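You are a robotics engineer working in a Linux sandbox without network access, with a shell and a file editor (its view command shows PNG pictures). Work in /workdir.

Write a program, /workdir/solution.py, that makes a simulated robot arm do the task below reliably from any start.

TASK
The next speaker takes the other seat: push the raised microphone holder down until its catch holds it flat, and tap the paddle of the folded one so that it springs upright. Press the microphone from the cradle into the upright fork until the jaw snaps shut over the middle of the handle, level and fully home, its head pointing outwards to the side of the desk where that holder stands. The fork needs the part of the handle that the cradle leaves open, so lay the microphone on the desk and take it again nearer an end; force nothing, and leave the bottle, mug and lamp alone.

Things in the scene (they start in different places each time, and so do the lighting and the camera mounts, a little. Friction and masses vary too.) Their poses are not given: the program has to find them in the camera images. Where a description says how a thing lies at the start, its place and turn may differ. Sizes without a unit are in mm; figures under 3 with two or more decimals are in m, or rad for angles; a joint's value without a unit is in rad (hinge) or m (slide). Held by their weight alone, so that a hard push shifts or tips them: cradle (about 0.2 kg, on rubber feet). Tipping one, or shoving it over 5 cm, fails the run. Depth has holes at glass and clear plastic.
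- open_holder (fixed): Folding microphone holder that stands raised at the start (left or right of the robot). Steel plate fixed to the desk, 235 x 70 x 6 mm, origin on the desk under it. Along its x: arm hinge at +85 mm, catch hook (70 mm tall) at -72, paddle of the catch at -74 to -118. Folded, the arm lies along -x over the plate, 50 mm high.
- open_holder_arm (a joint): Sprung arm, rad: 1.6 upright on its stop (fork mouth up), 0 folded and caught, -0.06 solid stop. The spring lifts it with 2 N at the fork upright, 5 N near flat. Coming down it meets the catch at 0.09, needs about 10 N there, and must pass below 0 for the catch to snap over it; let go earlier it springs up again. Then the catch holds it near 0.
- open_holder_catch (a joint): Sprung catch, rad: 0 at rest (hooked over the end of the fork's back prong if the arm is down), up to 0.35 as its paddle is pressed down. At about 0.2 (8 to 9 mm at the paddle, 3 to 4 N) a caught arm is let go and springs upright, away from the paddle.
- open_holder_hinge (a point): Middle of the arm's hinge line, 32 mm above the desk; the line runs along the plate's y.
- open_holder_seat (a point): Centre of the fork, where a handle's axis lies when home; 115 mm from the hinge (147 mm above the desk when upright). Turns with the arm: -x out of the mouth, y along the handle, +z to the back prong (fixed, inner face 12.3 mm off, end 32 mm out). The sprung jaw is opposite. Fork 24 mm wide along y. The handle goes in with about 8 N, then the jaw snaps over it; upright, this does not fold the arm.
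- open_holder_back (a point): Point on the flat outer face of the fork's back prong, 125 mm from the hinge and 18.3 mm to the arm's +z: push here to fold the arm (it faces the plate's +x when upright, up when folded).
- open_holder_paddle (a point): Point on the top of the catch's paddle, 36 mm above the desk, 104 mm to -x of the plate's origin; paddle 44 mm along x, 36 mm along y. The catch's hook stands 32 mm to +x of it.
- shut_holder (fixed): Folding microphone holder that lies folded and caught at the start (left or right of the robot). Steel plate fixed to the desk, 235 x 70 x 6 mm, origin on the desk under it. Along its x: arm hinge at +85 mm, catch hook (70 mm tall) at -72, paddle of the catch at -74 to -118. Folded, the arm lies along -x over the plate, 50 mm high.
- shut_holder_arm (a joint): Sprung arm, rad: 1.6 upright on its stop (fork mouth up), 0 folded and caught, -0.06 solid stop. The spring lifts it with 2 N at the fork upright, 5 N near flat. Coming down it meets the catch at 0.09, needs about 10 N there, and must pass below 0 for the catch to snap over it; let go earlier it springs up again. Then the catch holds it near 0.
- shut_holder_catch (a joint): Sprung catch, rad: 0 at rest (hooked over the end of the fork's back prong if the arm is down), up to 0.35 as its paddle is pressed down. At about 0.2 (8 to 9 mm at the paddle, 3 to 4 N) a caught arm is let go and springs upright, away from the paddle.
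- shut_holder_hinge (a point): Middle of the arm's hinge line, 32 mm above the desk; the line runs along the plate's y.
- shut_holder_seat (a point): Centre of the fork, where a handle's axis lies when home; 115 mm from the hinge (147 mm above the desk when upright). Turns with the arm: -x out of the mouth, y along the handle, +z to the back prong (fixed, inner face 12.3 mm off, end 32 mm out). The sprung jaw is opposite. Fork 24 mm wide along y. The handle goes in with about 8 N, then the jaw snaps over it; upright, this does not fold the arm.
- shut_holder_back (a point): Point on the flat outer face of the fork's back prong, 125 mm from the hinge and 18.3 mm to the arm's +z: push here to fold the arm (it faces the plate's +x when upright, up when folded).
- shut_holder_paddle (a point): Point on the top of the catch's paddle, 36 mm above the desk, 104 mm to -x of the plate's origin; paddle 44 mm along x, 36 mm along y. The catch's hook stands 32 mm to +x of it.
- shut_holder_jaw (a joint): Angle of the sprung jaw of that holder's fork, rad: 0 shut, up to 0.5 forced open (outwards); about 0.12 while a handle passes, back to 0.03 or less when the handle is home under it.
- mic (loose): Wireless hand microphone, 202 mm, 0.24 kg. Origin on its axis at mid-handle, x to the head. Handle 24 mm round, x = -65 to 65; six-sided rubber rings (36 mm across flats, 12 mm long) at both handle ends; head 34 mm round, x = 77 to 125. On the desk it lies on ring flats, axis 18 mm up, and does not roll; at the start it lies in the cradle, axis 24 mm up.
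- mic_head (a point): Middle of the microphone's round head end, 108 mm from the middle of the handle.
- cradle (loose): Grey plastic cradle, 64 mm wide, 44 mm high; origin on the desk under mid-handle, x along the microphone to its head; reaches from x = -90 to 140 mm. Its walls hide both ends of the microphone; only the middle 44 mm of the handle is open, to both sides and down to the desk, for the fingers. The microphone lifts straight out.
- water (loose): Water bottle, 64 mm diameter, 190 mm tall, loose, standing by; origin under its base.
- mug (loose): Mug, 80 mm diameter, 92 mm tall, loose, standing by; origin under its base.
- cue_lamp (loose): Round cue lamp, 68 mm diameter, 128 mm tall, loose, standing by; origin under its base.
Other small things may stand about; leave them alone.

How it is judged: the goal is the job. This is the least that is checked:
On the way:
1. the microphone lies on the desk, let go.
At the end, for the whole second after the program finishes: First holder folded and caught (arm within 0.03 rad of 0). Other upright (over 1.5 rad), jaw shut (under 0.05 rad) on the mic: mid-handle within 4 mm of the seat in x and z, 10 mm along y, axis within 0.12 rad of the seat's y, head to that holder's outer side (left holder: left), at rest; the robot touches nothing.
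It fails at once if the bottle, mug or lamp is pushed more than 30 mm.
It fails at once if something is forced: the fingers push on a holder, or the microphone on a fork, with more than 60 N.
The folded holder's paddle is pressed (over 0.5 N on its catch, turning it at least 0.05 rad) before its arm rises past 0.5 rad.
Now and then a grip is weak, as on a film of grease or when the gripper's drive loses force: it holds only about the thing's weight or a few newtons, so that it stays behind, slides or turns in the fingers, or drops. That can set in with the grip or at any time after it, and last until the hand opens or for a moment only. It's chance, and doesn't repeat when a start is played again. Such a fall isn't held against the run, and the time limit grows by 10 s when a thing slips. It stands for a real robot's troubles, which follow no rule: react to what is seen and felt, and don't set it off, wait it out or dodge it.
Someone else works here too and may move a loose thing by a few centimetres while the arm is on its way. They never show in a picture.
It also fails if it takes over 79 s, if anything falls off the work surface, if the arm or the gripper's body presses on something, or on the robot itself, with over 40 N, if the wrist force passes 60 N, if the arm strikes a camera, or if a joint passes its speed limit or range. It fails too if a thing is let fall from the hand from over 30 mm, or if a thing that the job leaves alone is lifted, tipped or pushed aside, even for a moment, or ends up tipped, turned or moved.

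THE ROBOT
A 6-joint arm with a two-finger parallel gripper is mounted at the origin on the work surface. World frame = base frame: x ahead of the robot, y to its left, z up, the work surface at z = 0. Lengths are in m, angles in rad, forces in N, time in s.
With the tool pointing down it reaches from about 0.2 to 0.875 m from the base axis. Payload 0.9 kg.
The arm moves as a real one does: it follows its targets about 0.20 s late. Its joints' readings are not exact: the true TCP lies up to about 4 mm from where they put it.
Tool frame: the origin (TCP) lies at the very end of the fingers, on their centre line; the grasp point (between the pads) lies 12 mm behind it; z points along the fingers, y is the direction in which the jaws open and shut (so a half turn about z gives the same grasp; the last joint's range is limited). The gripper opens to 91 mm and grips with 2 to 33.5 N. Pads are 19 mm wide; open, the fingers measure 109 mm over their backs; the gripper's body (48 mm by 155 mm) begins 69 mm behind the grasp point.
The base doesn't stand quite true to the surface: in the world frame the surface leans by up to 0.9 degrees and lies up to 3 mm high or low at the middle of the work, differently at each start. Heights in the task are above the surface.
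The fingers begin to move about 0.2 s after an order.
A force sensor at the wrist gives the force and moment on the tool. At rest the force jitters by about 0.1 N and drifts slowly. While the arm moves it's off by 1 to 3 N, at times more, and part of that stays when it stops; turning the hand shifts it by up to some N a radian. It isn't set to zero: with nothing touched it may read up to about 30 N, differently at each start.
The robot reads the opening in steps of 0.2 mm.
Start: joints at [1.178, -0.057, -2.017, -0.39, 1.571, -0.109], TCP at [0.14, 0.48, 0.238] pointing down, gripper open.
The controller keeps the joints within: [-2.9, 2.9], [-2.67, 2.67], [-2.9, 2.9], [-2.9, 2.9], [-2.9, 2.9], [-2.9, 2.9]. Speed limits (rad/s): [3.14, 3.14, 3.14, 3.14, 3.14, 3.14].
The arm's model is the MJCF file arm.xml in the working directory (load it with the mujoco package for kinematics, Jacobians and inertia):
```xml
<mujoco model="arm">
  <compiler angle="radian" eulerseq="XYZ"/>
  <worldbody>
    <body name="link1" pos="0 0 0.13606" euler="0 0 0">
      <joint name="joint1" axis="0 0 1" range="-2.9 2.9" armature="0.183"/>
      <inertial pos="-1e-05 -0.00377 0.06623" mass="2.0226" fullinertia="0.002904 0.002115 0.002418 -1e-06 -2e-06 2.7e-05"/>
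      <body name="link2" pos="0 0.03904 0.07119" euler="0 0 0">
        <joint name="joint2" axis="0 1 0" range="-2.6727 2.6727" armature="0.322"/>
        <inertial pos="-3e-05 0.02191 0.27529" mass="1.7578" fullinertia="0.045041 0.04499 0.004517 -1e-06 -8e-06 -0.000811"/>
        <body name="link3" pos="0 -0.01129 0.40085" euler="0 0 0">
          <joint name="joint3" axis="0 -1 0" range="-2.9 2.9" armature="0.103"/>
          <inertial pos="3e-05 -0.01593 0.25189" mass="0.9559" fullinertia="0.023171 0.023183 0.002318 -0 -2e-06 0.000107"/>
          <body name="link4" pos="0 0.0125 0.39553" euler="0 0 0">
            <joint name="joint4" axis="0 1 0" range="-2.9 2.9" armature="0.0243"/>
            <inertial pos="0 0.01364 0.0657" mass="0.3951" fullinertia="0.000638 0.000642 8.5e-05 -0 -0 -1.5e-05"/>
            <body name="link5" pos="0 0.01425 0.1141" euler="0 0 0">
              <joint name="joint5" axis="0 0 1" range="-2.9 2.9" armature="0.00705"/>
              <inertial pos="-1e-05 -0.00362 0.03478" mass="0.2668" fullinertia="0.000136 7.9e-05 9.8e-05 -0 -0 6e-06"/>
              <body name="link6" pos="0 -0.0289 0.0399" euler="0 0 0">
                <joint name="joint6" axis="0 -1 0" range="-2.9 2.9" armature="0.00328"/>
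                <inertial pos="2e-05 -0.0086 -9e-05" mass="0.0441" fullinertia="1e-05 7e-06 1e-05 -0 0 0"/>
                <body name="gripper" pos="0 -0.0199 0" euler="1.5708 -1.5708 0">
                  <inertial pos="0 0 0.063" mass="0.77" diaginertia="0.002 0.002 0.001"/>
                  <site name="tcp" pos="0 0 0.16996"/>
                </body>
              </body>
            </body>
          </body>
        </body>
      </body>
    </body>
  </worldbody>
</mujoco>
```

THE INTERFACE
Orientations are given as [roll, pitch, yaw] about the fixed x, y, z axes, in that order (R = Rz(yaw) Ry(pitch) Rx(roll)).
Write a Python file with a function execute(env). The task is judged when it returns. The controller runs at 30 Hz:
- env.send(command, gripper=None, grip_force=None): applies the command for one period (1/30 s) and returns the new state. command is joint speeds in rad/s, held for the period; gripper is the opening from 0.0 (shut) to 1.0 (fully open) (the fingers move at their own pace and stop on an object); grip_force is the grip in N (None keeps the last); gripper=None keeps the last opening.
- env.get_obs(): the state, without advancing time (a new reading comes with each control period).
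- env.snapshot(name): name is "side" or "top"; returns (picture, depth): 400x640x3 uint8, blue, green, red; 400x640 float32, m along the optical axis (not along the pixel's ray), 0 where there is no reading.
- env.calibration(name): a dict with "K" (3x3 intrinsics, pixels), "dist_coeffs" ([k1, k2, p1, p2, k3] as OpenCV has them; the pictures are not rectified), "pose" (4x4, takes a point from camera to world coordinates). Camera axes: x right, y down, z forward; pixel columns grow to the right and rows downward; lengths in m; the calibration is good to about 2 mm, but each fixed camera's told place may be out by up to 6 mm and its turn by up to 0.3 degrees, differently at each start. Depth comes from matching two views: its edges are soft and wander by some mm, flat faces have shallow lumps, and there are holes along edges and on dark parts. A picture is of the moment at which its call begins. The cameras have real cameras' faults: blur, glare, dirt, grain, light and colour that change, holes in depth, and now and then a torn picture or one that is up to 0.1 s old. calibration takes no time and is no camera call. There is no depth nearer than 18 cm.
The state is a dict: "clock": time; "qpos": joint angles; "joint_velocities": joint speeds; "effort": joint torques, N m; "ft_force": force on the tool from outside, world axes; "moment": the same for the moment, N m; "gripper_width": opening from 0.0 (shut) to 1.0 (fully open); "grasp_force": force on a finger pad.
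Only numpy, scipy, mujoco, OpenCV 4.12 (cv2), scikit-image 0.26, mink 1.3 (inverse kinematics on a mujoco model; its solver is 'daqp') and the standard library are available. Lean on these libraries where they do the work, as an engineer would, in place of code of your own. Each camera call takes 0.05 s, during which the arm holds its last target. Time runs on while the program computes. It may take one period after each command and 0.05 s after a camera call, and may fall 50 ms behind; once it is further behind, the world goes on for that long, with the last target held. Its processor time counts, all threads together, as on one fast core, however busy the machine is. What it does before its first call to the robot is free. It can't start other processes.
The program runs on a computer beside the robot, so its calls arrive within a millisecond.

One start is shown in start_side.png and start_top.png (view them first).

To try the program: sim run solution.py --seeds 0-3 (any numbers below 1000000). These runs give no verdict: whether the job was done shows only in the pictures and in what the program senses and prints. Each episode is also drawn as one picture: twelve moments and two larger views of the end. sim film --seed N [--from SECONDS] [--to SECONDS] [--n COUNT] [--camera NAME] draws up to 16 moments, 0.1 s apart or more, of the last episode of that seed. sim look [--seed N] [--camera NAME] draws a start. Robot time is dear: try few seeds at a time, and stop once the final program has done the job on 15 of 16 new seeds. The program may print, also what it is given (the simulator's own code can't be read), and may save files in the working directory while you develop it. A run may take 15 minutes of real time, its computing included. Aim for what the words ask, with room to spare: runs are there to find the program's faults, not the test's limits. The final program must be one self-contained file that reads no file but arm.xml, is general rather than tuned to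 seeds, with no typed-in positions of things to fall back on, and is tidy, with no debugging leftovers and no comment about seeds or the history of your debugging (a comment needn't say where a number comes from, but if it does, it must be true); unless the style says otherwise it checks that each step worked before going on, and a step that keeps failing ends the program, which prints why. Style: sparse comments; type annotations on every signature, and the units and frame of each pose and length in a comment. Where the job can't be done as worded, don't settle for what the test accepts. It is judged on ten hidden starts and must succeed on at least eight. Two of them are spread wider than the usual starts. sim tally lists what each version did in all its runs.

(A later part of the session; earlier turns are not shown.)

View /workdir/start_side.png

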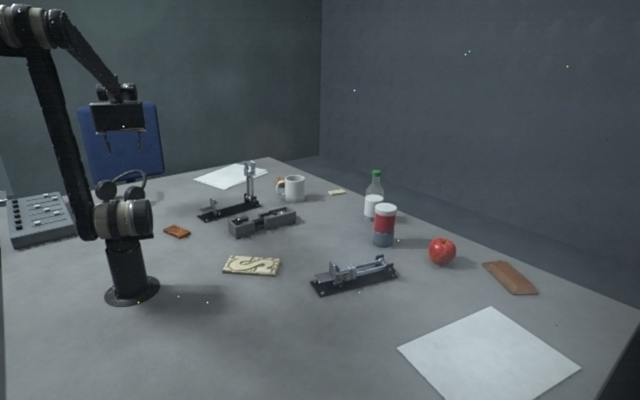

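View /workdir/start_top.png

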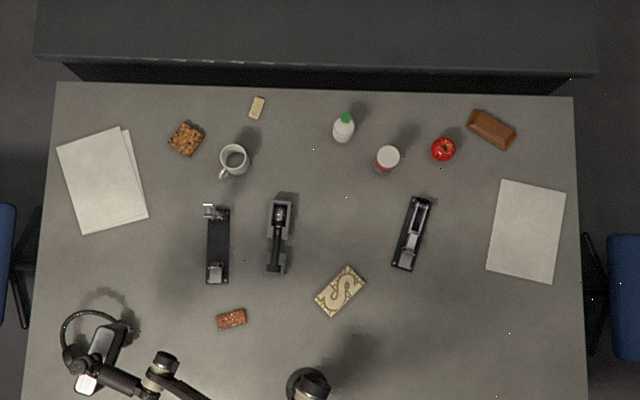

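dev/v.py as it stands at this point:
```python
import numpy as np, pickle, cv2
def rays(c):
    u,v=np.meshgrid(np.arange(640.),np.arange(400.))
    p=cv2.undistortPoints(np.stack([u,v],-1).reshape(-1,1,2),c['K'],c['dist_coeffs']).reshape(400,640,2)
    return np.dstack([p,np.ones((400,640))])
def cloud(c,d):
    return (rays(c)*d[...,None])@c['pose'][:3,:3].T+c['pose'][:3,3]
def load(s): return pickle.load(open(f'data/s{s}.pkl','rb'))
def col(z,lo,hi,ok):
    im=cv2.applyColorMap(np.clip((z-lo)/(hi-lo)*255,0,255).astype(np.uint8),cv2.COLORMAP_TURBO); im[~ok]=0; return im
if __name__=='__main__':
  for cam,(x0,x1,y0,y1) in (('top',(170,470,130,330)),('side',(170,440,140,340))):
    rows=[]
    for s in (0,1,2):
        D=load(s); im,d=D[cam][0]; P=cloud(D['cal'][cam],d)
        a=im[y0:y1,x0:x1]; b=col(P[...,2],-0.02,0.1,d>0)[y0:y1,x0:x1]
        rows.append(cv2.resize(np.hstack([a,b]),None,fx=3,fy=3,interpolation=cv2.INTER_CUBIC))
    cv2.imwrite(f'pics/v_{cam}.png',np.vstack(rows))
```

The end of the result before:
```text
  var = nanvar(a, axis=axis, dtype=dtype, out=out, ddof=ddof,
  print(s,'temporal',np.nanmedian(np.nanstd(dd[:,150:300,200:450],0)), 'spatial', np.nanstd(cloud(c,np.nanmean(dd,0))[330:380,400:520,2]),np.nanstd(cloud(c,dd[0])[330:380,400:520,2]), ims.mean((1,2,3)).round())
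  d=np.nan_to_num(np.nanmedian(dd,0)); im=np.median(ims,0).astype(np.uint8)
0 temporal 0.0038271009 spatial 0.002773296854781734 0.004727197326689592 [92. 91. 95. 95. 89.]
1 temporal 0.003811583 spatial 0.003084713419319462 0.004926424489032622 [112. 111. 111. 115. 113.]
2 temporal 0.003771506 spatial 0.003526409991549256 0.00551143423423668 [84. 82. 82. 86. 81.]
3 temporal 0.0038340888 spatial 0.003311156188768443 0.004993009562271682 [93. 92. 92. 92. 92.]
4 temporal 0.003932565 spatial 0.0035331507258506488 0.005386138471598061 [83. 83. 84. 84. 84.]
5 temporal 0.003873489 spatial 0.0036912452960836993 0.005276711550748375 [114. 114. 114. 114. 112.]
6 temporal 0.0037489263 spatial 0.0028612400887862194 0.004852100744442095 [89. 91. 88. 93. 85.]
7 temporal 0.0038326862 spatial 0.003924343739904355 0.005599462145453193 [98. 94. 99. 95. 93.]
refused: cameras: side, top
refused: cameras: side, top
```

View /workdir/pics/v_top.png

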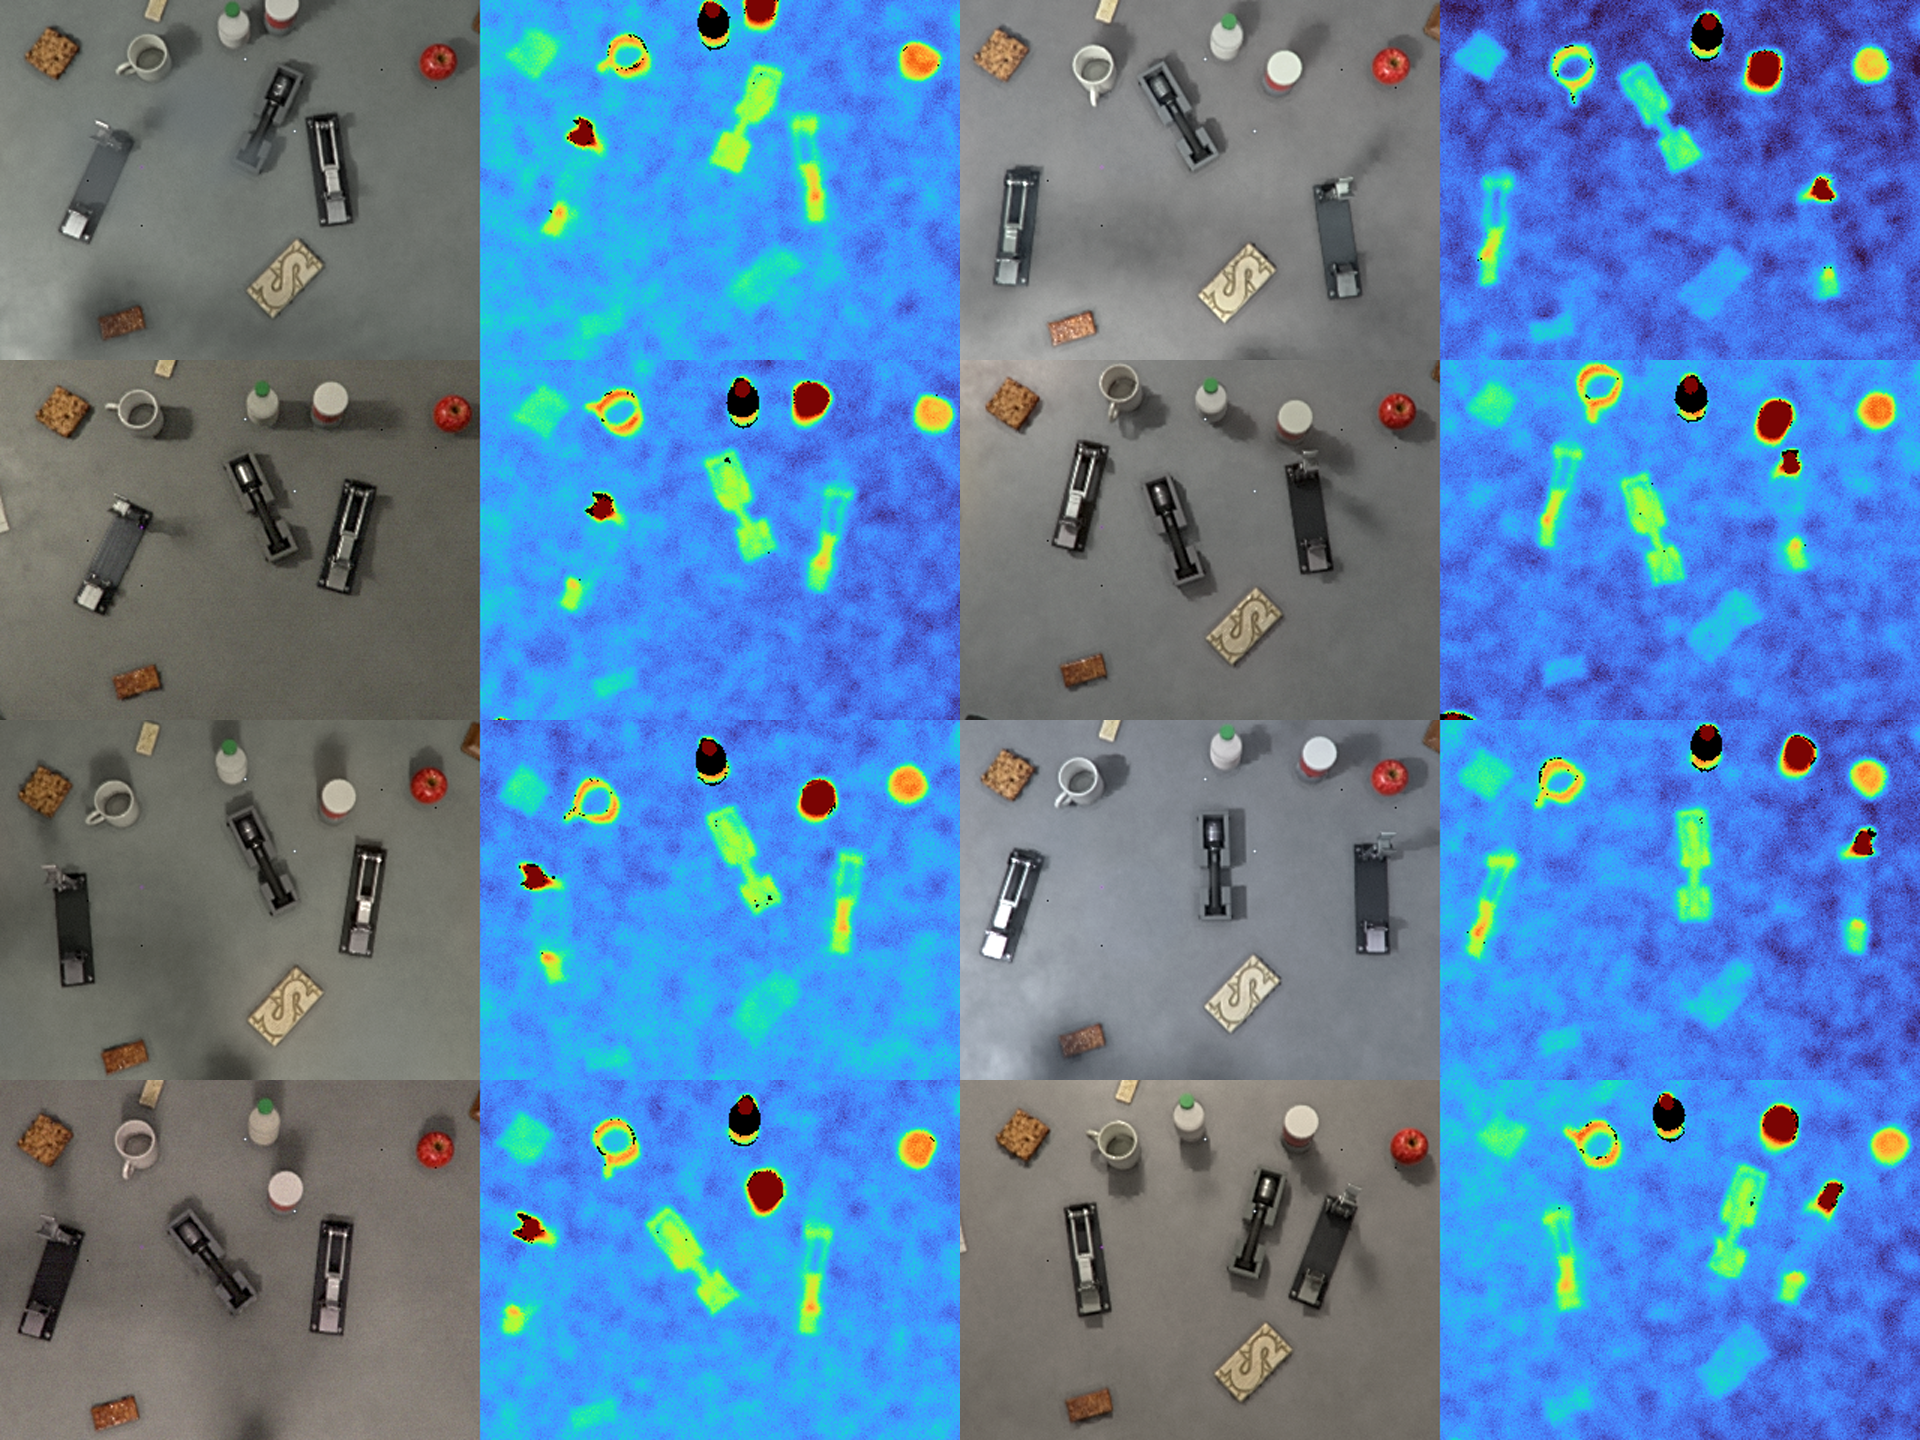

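```bash
cd /workdir; cat > dev/v3.py <<'E'
import sys,time; sys.path.insert(0,'dev')
import warnings; warnings.simplefilter('ignore')
from v import *
from scipy import ndimage as ndi
def proj(c,P):
    q=(P-c['pose'][:3,3])@c['pose'][:3,:3]; x=q[...,:2]/q[...,2:]; r=(x**2).sum(-1,keepdims=True); k=c['dist_coeffs']
    x=x*(1+k[0]*r+k[1]*r*r); return x*np.diag(c['K'])[:2]+c['K'][:2,2]
def plane(P):
    p=P[::4,::4].reshape(-1,3); p=p[(p[:,0]>.1)&(p[:,0]<.8)&(abs(p[:,1])<.5)&(abs(p[:,2])<.04)]
    A=np.c_[p[:,:2],np.ones(len(p))]; m=np.ones(len(p),bool)
    for t in(.015,.01,.007,.007):
        w=np.linalg.lstsq(A[m],p[m,2],rcond=None)[0]; m=abs(A@w-p[:,2])<t
    return w
R=.004
def hmap(P,h):
    i=np.round((P[...,0]-.1)/R); j=np.round((P[...,1]+.6)/R); ok=(i>=0)&(i<200)&(j>=0)&(j<300)
    H=np.full((200,300),-1.,np.float32); np.maximum.at(H,(i[ok].astype(int),j[ok].astype(int)),h[ok])
    idx=ndi.distance_transform_edt(H<-.5,return_distances=False,return_indices=True)
    return H[tuple(idx)]
catch=[(-.118,-.074,.018,.036),(-.078,-.062,.018,.065)]
M={'open':[(-.1175,.1175,.035,.006)]+catch+[(.07,.1,.028,.04),(.065,.105,.016,.08)],
 'shut':[(-.1175,.1175,.035,.006)]+catch+[(.07,.1,.028,.04),(0,.07,.016,.025),(-.062,0,.014,.05)],
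 'cradle':[(-.09,-.022,.032,.04),(.022,.14,.032,.04),(-.022,.022,.012,.036)]}
def match(H,m):
    best=(9e9,); g=np.arange(-40,41)*R; X,Y=np.meshgrid(g,g,indexing='ij'); H=np.clip(H,0,.08)
    for a in np.arange(-1,1,.04):
        x=X*np.cos(a)+Y*np.sin(a); y=-X*np.sin(a)+Y*np.cos(a); T=np.zeros_like(X,np.float32)
        for x0,x1,w,z in m: T[(x>x0)&(x<x1)&(abs(y)<w)]=z
        K=((x>min(b[0] for b in m)-.012)&(x<max(b[1] for b in m)+.012)&(abs(y)<.047)).astype(np.float32)
        r=cv2.matchTemplate(H,cv2.GaussianBlur(T,(0,0),1),cv2.TM_SQDIFF,mask=K)/K.sum(); v,_,l,_=cv2.minMaxLoc(r)
        if v<best[0]: best=(v,.1+(l[1]+40)*R,-.6+(l[0]+40)*R,a)
    return best
if __name__=='__main__':
  out={k:[] for k in M}
  for s in range(8):
    D=load(s); c=D['cal']['top']
    ims=np.stack([f[0] for f in D['top']]); ds=np.stack([f[1] for f in D['top']])
    d=np.nanmedian(np.where(ds>0,ds,np.nan),0); im=np.mean(ims,0).astype(np.uint8)
    P=cloud(c,d); w=plane(P); H=hmap(P,P[...,2]-P[...,:2]@w[:2]-w[2])
    cs=D['cal']['side']; ds=np.stack([f[1] for f in D['side']]); w2=plane(cloud(cs,np.nanmedian(np.where(ds>0,ds,np.nan),0)))
    print(s,w[:2].round(4),round(w@[.45,0,1],4),w2[:2].round(4),round(w2@[.45,0,1],4))
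    for k in M:
        v,x,y,a=match(H,M[k]); print('   ',k,round(v**.5,4),round(x,3),round(y,3),round(a,2))
        X,Y=np.meshgrid(np.arange(.16,-.14,-.0005),np.arange(.055,-.055,-.0005),indexing='ij')
        W=np.dstack([x+X*np.cos(a)-Y*np.sin(a),y+X*np.sin(a)+Y*np.cos(a),X*0]); W[...,2]=W[...,:2]@w[:2]+w[2]+.038
        uv=proj(c,W).astype(np.float32); o=cv2.remap(im,uv[...,0],uv[...,1],cv2.INTER_CUBIC)
        out[k].append((255*(o/255.)**.7).astype(np.uint8))
  cv2.imwrite('pics/v_top.png',np.vstack([np.hstack(out[k]) for k in M]))
E
python dev/v3.py
```

View /workdir/pics/v_top.png

```text
0 [-0.0023  0.0088] 0.0054 [-0.0045  0.0105] -0.0017
    open 0.0147 0.364 0.264 0.96
    shut 0.0065 0.528 -0.184 0.12
    cradle 0.008 0.604 -0.044 -0.44
1 [-0.0119  0.0034] -0.006 [-0.0147  0.0008] -0.0035
    open 0.0115 0.392 -0.296 0.08
    shut 0.0085 0.4 0.372 -0.04
    cradle 0.0082 0.612 0.028 0.56
2 [0.0024 0.0122] 0.0006 [0.0078 0.0126] 0.0057
    open 0.0127 0.468 0.3 -0.4
    shut 0.007 0.504 -0.192 -0.24
    cradle 0.0079 0.54 -0.016 0.4
3 [0.0123 0.0006] -0.0003 [0.0173 0.0009] -0.0054
    open 0.0097 0.536 -0.236 0.08
    shut 0.0067 0.568 0.256 -0.2
    cradle 0.0077 0.472 0.048 0.36
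4 [-0.0103 -0.0005] 0.0045 [-0.0107 -0.0003] 0.001
    open 0.0136 0.344 0.416 -0.96
    shut 0.007 0.508 -0.264 -0.2
    cradle 0.0077 0.572 -0.064 0.44
5 [-0.0005  0.0121] -0.0006 [0.0027 0.0145] 0.0024
    open 0.0136 0.504 -0.376 -0.04
    shut 0.0068 0.488 0.392 -0.28
    cradle 0.0081 0.536 -0.036 0.04
6 [-0.0081  0.    ] 0.0045 [-0.0064  0.0027] 0.0054
    open 0.0145 0.3 0.396 0.08
    shut 0.0069 0.484 -0.2 -0.12
    cradle 0.0075 0.492 0.036 0.68
7 [0.0106 0.011 ] 0.0005 [0.0087 0.0129] 0.0036
    open 0.0127 0.388 -0.168 -0.56
    shut 0.0076 0.504 0.264 0.24
    cradle 0.0088 0.56 -0.092 -0.24
```

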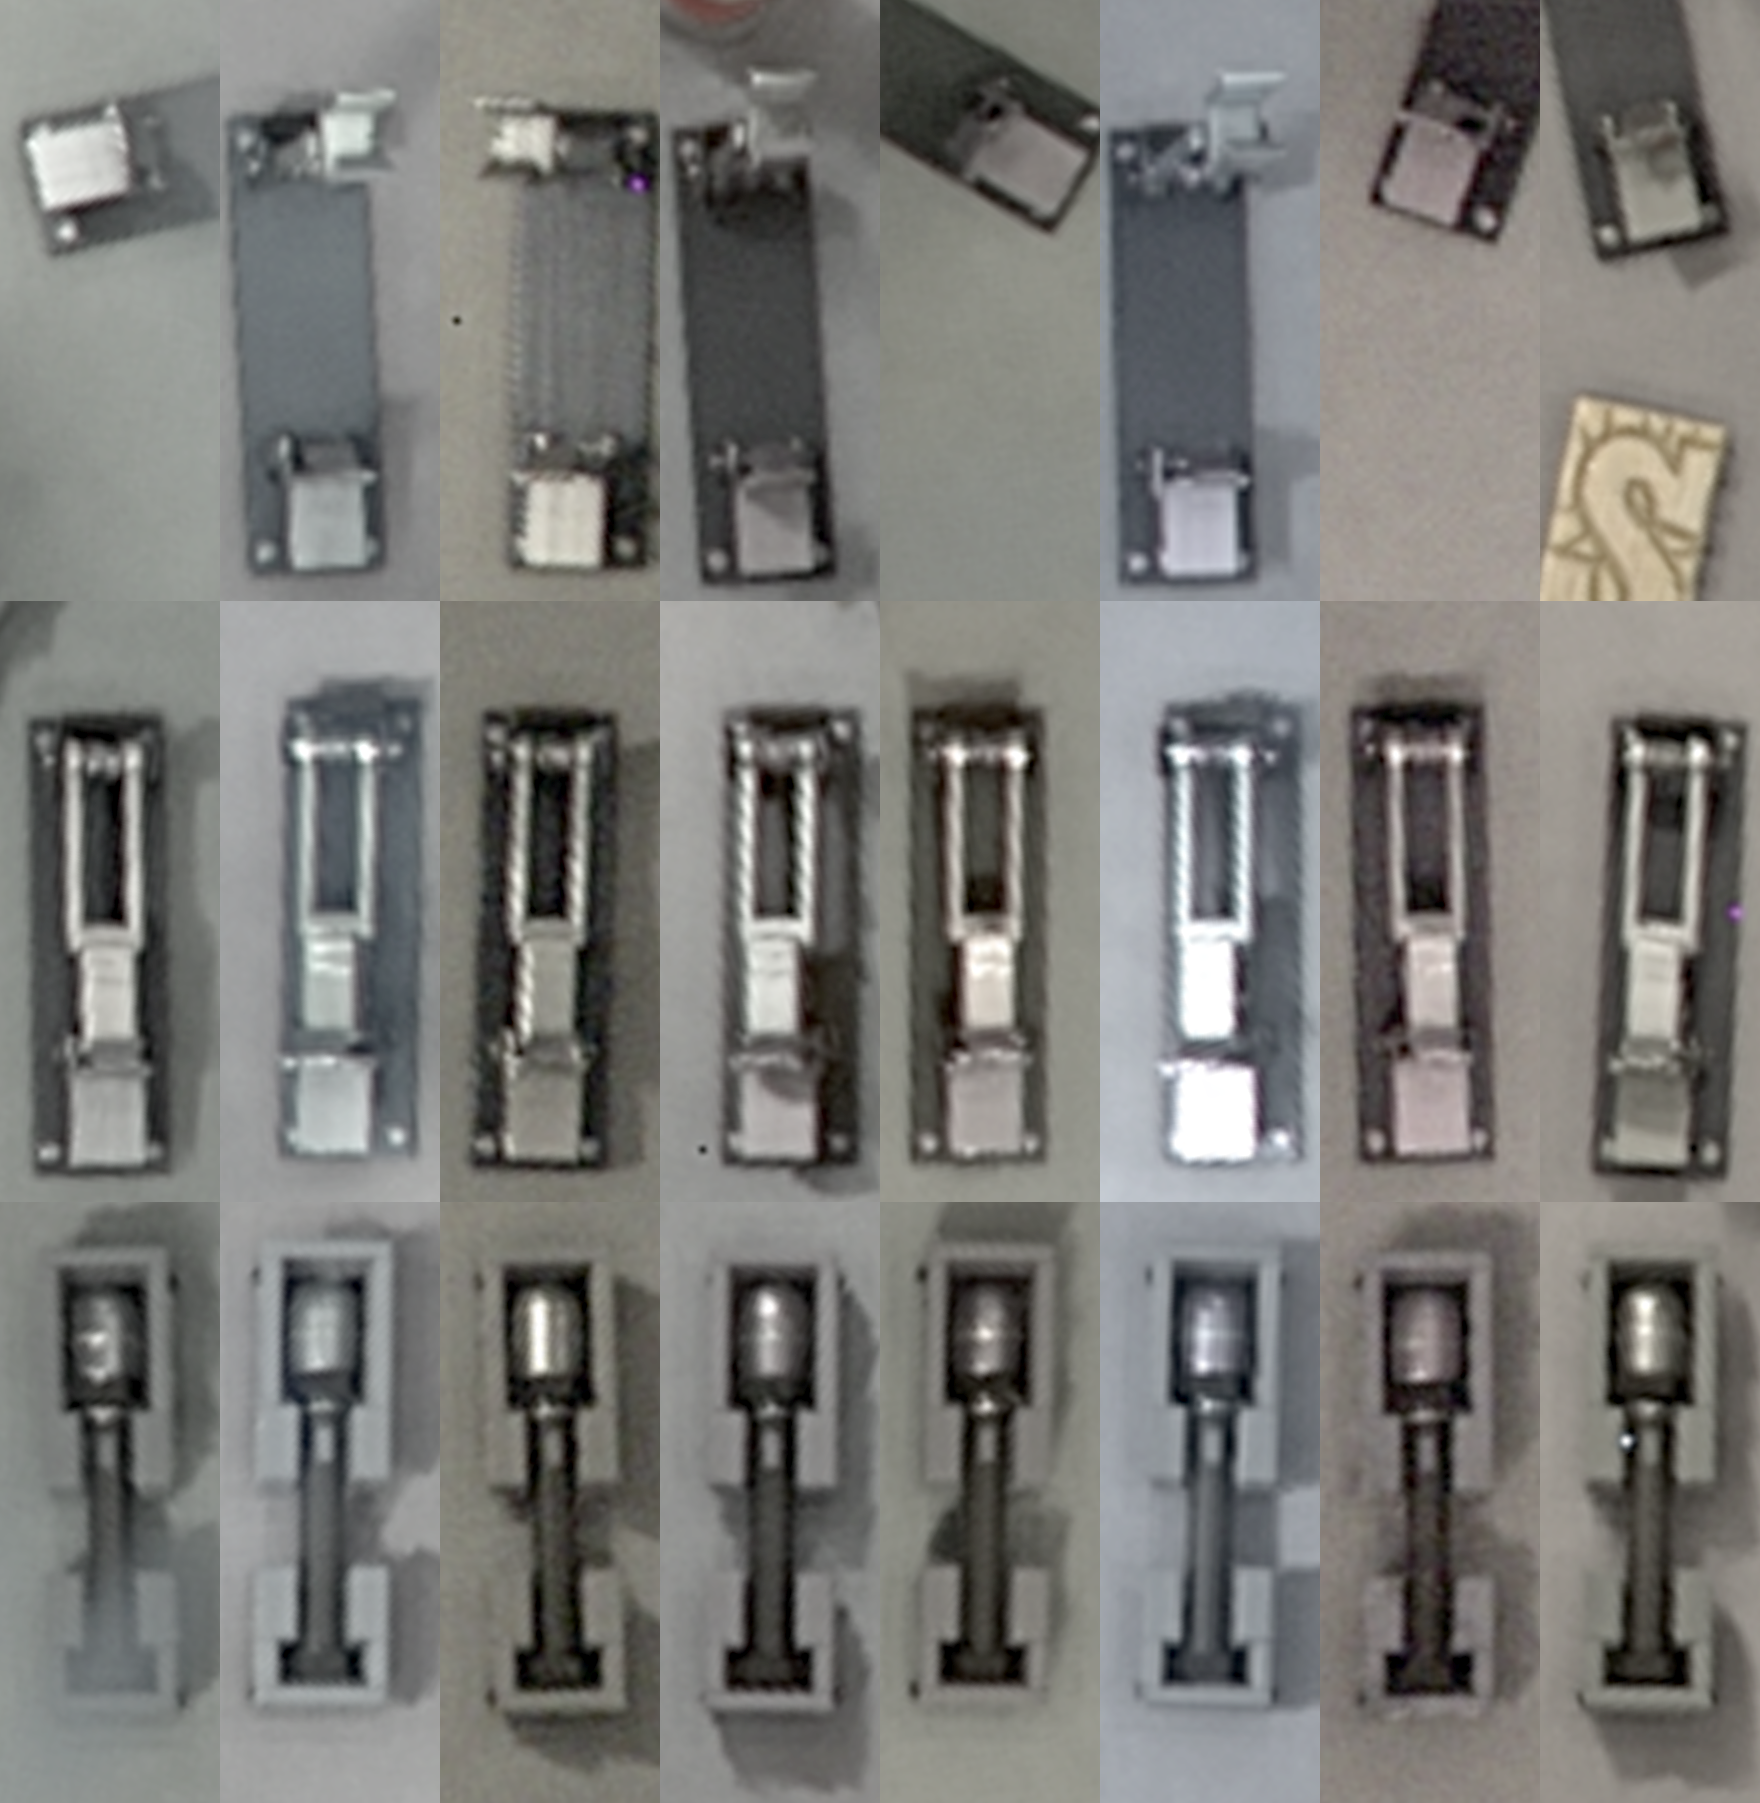

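```bash
cd /workdir; cat > dev/p1.py <<'E'
"""Swap the microphone holders and press the microphone into the upright one.

Lengths are in m, angles in rad, forces in N, times in s. The desk frame is the robot's base
frame, tilted and shifted so that the desk is z = 0. A planar pose is (x, y, yaw), desk frame.
"""
from __future__ import annotations

from dataclasses import dataclass
from typing import Any, Callable

import cv2
import mink
import mujoco
import numpy as np
from scipy import ndimage
from scipy.spatial.transform import Rotation

Array = np.ndarray
cv2.setNumThreads(1)

DT = 1 / 30

# Height map: corner (x, y) and cell size in m, desk frame.
MAP_CORNER = np.array([0.0, -0.72])
MAP_CELL = 0.006
MAP_SHAPE = (160, 240)
MAP_CLIP = 0.05


class StepFailed(Exception):
    """A step did not work; the message says why."""


def rot_z(yaw: float) -> Array:
    return Rotation.from_euler("z", yaw).as_matrix()


def wrap(angle: float, period: float = 2 * np.pi) -> float:
    return (angle + period / 2) % period - period / 2


def at(pose: Array, x: float, y: float, z: float) -> Array:
    """Desk-frame point (m) for a point (m) in the frame of a planar pose."""
    return np.array([pose[0], pose[1], 0.0]) + rot_z(pose[2]) @ [x, y, z]


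# ---------------------------------------------------------------- shapes

def edge(x0: float, y0: float, x1: float, y1: float, z: float, sign: int) -> Array:
    """Pairs of points (m, thing's frame) astride an edge given in mm, and its mirror image in y.

    The first of a pair is the brighter; sign is +1 if that is left of the way from 0 to 1.
    """
    a, b = np.array([x0, y0, z], float), np.array([x1, y1, z], float)
    length = np.linalg.norm(b - a)
    count = max(2, round(length / 4))
    points = a + np.outer((np.arange(count) + 0.5) / count, b - a)
    left = 2.0 * sign * np.cross([0, 0, 1], b - a) / length
    pairs = np.stack([points + left, points - left], axis=1)
    return np.concatenate([pairs, pairs * [1, -1, 1]]) / 1000


@dataclass
class Shape:
    """A thing as the top camera sees it, in its own frame."""

    name: str
    blocks: list[tuple[float, float, float, float]]  # x from, x to, half width, height; mm
    edges: Array  # m
    vague: tuple[float, float] | None = None  # x and radius (mm) of a part that depth smears

    def __post_init__(self) -> None:
        cells = np.arange(-27, 28) * MAP_CELL * 1000
        gx, gy = np.meshgrid(cells, cells, indexing="ij")
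        first, last = min(b[0] for b in self.blocks), max(b[1] for b in self.blocks)
        width = max(b[2] for b in self.blocks)
        self.templates = []
        for yaw in np.linspace(-np.pi, np.pi, 72, endpoint=False):
            x, y = gx * np.cos(yaw) + gy * np.sin(yaw), gy * np.cos(yaw) - gx * np.sin(yaw)
            heights = np.zeros(x.shape, np.float32)
            for x0, x1, half, top in self.blocks:
                heights[(x > x0) & (x < x1) & (abs(y) < half)] = min(top / 1000, MAP_CLIP)
            mask = (x > first - 16) & (x < last + 16) & (abs(y) < width + 16)
            if self.vague:
                mask &= (np.hypot(x - self.vague[0], y) > self.vague[1]) | (heights >= MAP_CLIP)
            heights = cv2.GaussianBlur(heights, (0, 0), 0.8) * mask
            self.templates.append((yaw, heights, mask.astype(np.float32)))


PLATE_BLOCKS = [(-118, 118, 35, 6), (-118, -74, 18, 36), (-80, -62, 18, 48)]
PLATE_EDGES = [edge(-117.5, 35, 117.5, 35, 4, 1), edge(117.5, 35, 117.5, 0, 4, 1),
               edge(-117.5, 20, -117.5, 35, 4, 1), edge(-116, 18, -82, 18, 35, -1)]
RAISED = Shape("raised holder", PLATE_BLOCKS + [(76, 104, 11, 179)],
               np.concatenate(PLATE_EDGES), vague=(88, 42))
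FOLDED = Shape("folded holder",
               PLATE_BLOCKS + [(74, 100, 26, 34), (0, 74, 17, 22), (-62, 0, 14, 50)],
               np.concatenate(PLATE_EDGES + [
                   edge(-50, 12, -12, 12, 48, -1), edge(0, 17.5, 70, 17.5, 34, -1),
                   edge(8, 11.5, 70, 11.5, 34, 1), edge(6, 0, 6, 10, 35, 1)]))
CRADLE = Shape("cradle", [(-90, -22, 32, 40), (22, 140, 32, 38), (-22, 22, 12, 34)],
               np.concatenate([
                   edge(-58, 14, -22, 14, 44, 1), edge(22, 14, 58, 14, 44, 1),
                   edge(-20, 12, 20, 12, 24, 1), edge(60, 22, 128, 22, 44, 1),
                   edge(-80, 22, -62, 22, 44, 1), edge(-81, 0, -81, 22, 44, 1),
                   edge(130, 22, 130, 0, 44, 1), edge(59, 14, 59, 22, 44, 1),
                   edge(-60, 22, -60, 14, 44, 1)]))


# ---------------------------------------------------------------- seeing

@dataclass
class View:
    colour: Array
    shade: Array  # log brightness
    depth: Array  # m along the optical axis, NaN where unknown


class Camera:
    def __init__(self, env: Any, name: str) -> None:
        self.env, self.name = env, name
        calibration = env.calibration(name)
        self.k, self.distortion = calibration["K"], calibration["dist_coeffs"]
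        self.pose = calibration["pose"].copy()  # camera to base frame, to desk frame once levelled
        pixels = np.mgrid[:400, :640][::-1].reshape(2, -1).T.astype(np.float32)
        flat = cv2.undistortPoints(pixels[:, None], self.k, self.distortion).reshape(400, 640, 2)
        self.rays = np.dstack([flat, np.ones((400, 640), np.float32)])

    def look(self, frames: int = 3) -> View:
        """Median of several pictures, which drops grain and torn frames."""
        pictures, depths = zip(*(self.env.snapshot(self.name) for _ in range(frames)))
        colour = np.sort(np.stack(pictures), axis=0)[frames // 2]
        depths = np.stack(depths)
        count = (depths > 0).sum(axis=0)
        depth = np.take_along_axis(np.sort(depths, axis=0), (frames - 1 - count // 2)[None], 0)[0]
        shade = np.log(cv2.cvtColor(colour, cv2.COLOR_BGR2GRAY).astype(np.float32) + 25)
        return View(colour, cv2.GaussianBlur(shade, (0, 0), 0.6), np.where(count > 0, depth, np.nan))

    def cloud(self, view: View) -> Array:
        """A point (m, frame of self.pose) for each pixel."""
        return cv2.transform(self.rays * view.depth[..., None], self.pose[:3])

    def sample(self, image: Array, points: Array) -> Array:
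        """The image's values at an (n, m, 3) array of points (m, desk frame)."""
        local = cv2.transform(points.astype(np.float32), np.linalg.inv(self.pose)[:3])
        x, y = local[..., 0] / local[..., 2], local[..., 1] / local[..., 2]
        r2 = x * x + y * y
        scale = 1 + r2 * (float(self.distortion[0]) + r2 * float(self.distortion[1]))
        (fx, _, cx), (_, fy, cy) = self.k[:2].tolist()
        return cv2.remap(image, fx * x * scale + cx, fy * y * scale + cy, cv2.INTER_LINEAR,
                         borderMode=cv2.BORDER_REPLICATE)

    def level(self, view: View) -> Array:
        """Refer the camera to the desk it sees; returns that desk's z = (a, b, c) . (x, y, 1), m."""
        p = self.cloud(view)[::3, ::3].reshape(-1, 3)
        p = p[(p[:, 0] > 0.1) & (p[:, 0] < 0.8) & (abs(p[:, 1]) < 0.5) & (abs(p[:, 2]) < 0.04)]
        design, keep = np.c_[p[:, :2], np.ones(len(p))], np.ones(len(p), bool)
        for limit in (0.015, 0.01, 0.007, 0.007, 0.007):
            plane = np.linalg.lstsq(design[keep], p[keep, 2], rcond=None)[0]
            keep = abs(design @ plane - p[:, 2]) < limit
        self.pose = np.linalg.inv(desk_to_base(plane)) @ self.pose
        return plane

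    def height_map(self, view: View) -> Array:
        """Heights (m, desk frame) on the map's grid; unseen cells take their neighbours'."""
        p = self.cloud(view).reshape(-1, 3)
        p = p[p[:, 2] > -0.03]
        i, j = np.round((p[:, :2] - MAP_CORNER) / MAP_CELL).astype(int).T
        inside = (i >= 0) & (i < MAP_SHAPE[0]) & (j >= 0) & (j < MAP_SHAPE[1])
        cell, size = i[inside] * MAP_SHAPE[1] + j[inside], MAP_SHAPE[0] * MAP_SHAPE[1]
        count = np.bincount(cell, minlength=size).reshape(MAP_SHAPE)
        total = np.bincount(cell, p[inside, 2], size).reshape(MAP_SHAPE)
        distance, nearest = ndimage.distance_transform_edt(count == 0, return_indices=True)
        heights = (total / np.maximum(count, 1))[tuple(nearest)]
        return heights.astype(np.float32)


def desk_to_base(plane: Array) -> Array:
    """4x4 transform (m) from the desk frame to the base frame."""
    transform = np.eye(4)
    transform[:3, :3] = Rotation.from_rotvec([plane[1], -plane[0], 0]).as_matrix()
    transform[2, 3] = plane[2]
    return transform


def match_heights(heights: Array, shape: Shape, near: Array | None = None,
                  reach: float = 0.1) -> list[tuple[float, Array]]:
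    """Distinct planar poses that suit the height map, best first, each with its relative misfit."""
    margin = len(shape.templates[0][1]) // 2
    padded = np.pad(np.clip(heights, 0, MAP_CLIP), margin)
    low, high = np.array([25, 20]), np.array(MAP_SHAPE) - 20
    if near is not None:
        centre = (near[:2] - MAP_CORNER) / MAP_CELL
        low = np.clip(centre - reach / MAP_CELL, 0, np.array(MAP_SHAPE) - 2).astype(int)
        high = np.clip(centre + reach / MAP_CELL, low + 1, MAP_SHAPE).astype(int)
    window = padded[low[0]:high[0] + 2 * margin, low[1]:high[1] + 2 * margin]
    found = []
    for yaw, template, mask in shape.templates:
        misfit = (cv2.matchTemplate(window ** 2, mask, cv2.TM_CCORR)
                  - 2 * cv2.matchTemplate(window, template, cv2.TM_CCORR)) / (template ** 2).sum() + 1
        value, _, (j, i), _ = cv2.minMaxLoc(misfit)
        found.append((value, np.r_[MAP_CORNER + (low + (i, j)) * MAP_CELL, yaw]))
    distinct: list[tuple[float, Array]] = []
    for value, pose in sorted(found, key=lambda item: item[0]):
        if all(np.hypot(*(pose - p)[:2]) > 0.04 or abs(wrap(pose[2] - p[2])) > 0.4
               for _, p in distinct):
            distinct.append((value, pose))
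    return distinct[:3]


def fit_edges(camera: Camera, view: View, edges: Array, pose: Array) -> tuple[float, Array]:
    """Refine a planar pose so that the model's edges lie on the picture's; also their contrast."""
    points = edges.reshape(-1, 3)
    for step, turn, count in ((0.003, 0.025, 4), (0.001, 0.008, 2), (0.0004, 0.003, 2)):
        span = np.arange(-count, count + 1)
        shifts = np.stack(np.meshgrid(span, span, [0]), axis=-1).reshape(-1, 3) * step
        best = (-np.inf, pose)
        for yaw in pose[2] + span * turn:
            placed = points @ rot_z(yaw).T + [pose[0], pose[1], 0]
            shade = camera.sample(view.shade, placed + shifts[:, None])
            score = np.tanh((shade[:, ::2] - shade[:, 1::2]) / 0.5).mean(axis=1)
            k = score.argmax()
            if score[k] > best[0]:
                best = (float(score[k]), np.r_[pose[:2] + shifts[k, :2], yaw])
        pose = best[1]
    return best
E
cat > dev/t1.py <<'E'
import sys,time,pickle; sys.path.insert(0,'dev')
from p1 import *
class Env:
    def __init__(s,D): s.D=D; s.i=0
    def calibration(s,n): return s.D['cal'][n]
    def snapshot(s,n): s.i+=1; return s.D[n][s.i%5]
def crop(cam,v,pose,edges,z):
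    X,Y=np.meshgrid(np.arange(.16,-.14,-.0005),np.arange(.055,-.055,-.0005),indexing='ij')
    W=np.dstack([X,Y,X*0+z])@rot_z(pose[2]).T+[pose[0],pose[1],0]
    o=cam.sample(v.colour,W); o=(255*(o/255.)**.7).astype(np.uint8)
    c=cam.pose[:3,3]-[pose[0],pose[1],0]; c=rot_z(pose[2]).T@c
    for p in edges.mean(1):
        p=c+(p-c)*(z-c[2])/(p[2]-c[2]); cv2.circle(o,(round((.055-p[1])/.0005),round((.16-p[0])/.0005)),1,(0,0,255),-1)
    return o
if __name__=='__main__':
  out=[[],[],[]]
  for s in range(8):
    e=Env(pickle.load(open(f'data/s{s}.pkl','rb'))); t=time.time(); cam=Camera(e,'top'); t1=time.time(); v=cam.look(5); cam.level(v); H=cam.height_map(v); print(s,t1-t,time.time()-t1)
    for k,sh in enumerate((RAISED,FOLDED,CRADLE)):
        t=time.time(); c=match_heights(H,sh); t1=time.time(); f=[fit_edges(cam,v,sh.edges,p) for _,p in c]
        print('  ',sh.name,[(round(a[0],2),round(b[0],2)) for a,b in zip(c,f)],f[0][1].round(4),(f[0][1]-c[0][1]).round(3),round(t1-t,2),round(time.time()-t1,2))
        out[k].append(crop(cam,v,f[0][1],sh.edges,.035))
  cv2.imwrite('pics/v_top.png',np.vstack([np.hstack(o) for o in out]))
E
python dev/t1.py
```

View /workdir/pics/v_top.png

```text
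0 0.022451400756835938 0.05059409141540527
   raised holder [(0.22, 0.31), (0.35, 0.15), (0.37, 0.13)] [ 0.4926  0.2986 -0.3838] [ 0.001 -0.013 -0.122] 0.03 0.02
   folded holder [(0.1, 0.68), (0.24, 0.32), (0.45, 0.09)] [ 0.5196 -0.1824  0.1323] [-0.008  0.004  0.045] 0.03 0.02
   cradle [(0.06, 0.54), (0.23, 0.23), (0.23, 0.27)] [ 0.6    -0.0414 -0.4193] [-0.006  0.001  0.017] 0.03 0.01
1 0.020505666732788086 0.04902815818786621
   raised holder [(0.13, 0.35), (0.33, 0.14), (0.36, 0.05)] [ 0.381  -0.2906  0.1343] [-0.009  0.009  0.047] 0.03 0.02
   folded holder [(0.14, 0.53), (0.33, 0.25), (0.43, 0.09)] [ 0.398  0.37  -0.05 ] [-0.004 -0.002 -0.05 ] 0.03 0.02
   cradle [(0.08, 0.7), (0.23, 0.39), (0.28, 0.16)] [0.6094 0.0314 0.5546] [-0.003  0.001  0.031] 0.03 0.01
2 0.020373821258544922 0.05198025703430176
   raised holder [(0.2, 0.4), (0.34, 0.06), (0.38, 0.15)] [ 0.455   0.295  -0.4441] [-0.007 -0.005 -0.095] 0.03 0.02
   folded holder [(0.09, 0.69), (0.31, 0.28), (0.49, 0.06)] [ 0.4994 -0.1894 -0.2668] [-0.005  0.003 -0.005] 0.03 0.02
   cradle [(0.06, 0.78), (0.25, 0.3), (0.28, 0.35)] [ 0.538  -0.0186  0.4363] [-0.002 -0.001  0.   ] 0.03 0.01
3 0.018120765686035156 0.047156333923339844
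   raised holder [(0.2, 0.55), (0.35, 0.1), (0.36, 0.07)] [ 0.5388 -0.2306  0.1453] [-0.001  0.003  0.058] 0.03 0.02
   folded holder [(0.09, 0.69), (0.28, 0.32), (0.46, 0.24)] [ 0.5634  0.254  -0.2025] [-0.007 -0.004 -0.028] 0.03 0.02
   cradle [(0.07, 0.81), (0.25, 0.39), (0.29, 0.2)] [0.4692 0.0466 0.3521] [-0.005 -0.001  0.003] 0.03 0.01
4 0.01762104034423828 0.041192054748535156
   raised holder [(0.31, 0.64), (0.39, 0.06), (0.4, 0.15)] [0.4616 0.3486 0.0875] [-0.012 -0.011 -0.087] 0.03 0.02
   folded holder [(0.07, 0.7), (0.29, 0.32), (0.43, 0.05)] [ 0.5058 -0.2614 -0.1995] [-0.004  0.003 -0.025] 0.03 0.02
   cradle [(0.06, 0.72), (0.25, 0.35), (0.29, 0.23)] [ 0.5696 -0.062   0.4253] [-0.006 -0.002 -0.011] 0.03 0.01
5 0.01909327507019043 0.04799056053161621
   raised holder [(0.23, 0.54), (0.34, 0.14), (0.35, 0.1)] [ 0.4906 -0.368  -0.0153] [-0.013  0.01   0.072] 0.03 0.02
   folded holder [(0.1, 0.54), (0.28, 0.21), (0.4, 0.18)] [ 0.4828  0.3926 -0.2728] [-0.003 -0.003 -0.011] 0.03 0.02
   cradle [(0.07, 0.74), (0.22, 0.32), (0.25, 0.15)] [ 0.5346 -0.035   0.017 ] [0.001 0.001 0.017] 0.03 0.01
6 0.01927471160888672 0.051534175872802734
   raised holder [(0.3, 0.65), (0.34, 0.07), (0.37, 0.1)] [ 0.461   0.3796 -0.2525] [-0.013 -0.01  -0.078] 0.03 0.02
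   folded holder [(0.1, 0.72), (0.28, 0.35), (0.4, 0.09)] [ 0.4816 -0.199  -0.0993] [-0.004 -0.001 -0.012] 0.03 0.02
   cradle [(0.07, 0.77), (0.25, 0.37), (0.28, 0.27)] [0.486  0.0334 0.6901] [-0.006 -0.003 -0.008] 0.03 0.01
7 0.018073558807373047 0.04414105415344238
   raised holder [(0.24, 0.62), (0.3, 0.21), (0.36, 0.14)] [ 0.5264 -0.236  -0.3491] [-0.008  0.004  0.   ] 0.03 0.02
   folded holder [(0.11, 0.73), (0.31, 0.18), (0.42, 0.13)] [0.4978 0.2584 0.1948] [-0.006 -0.006 -0.067] 0.03 0.02
   cradle [(0.09, 0.76), (0.24, 0.21), (0.26, 0.47)] [ 0.5586 -0.09   -0.2538] [0.001 0.    0.008] 0.03 0.01
```

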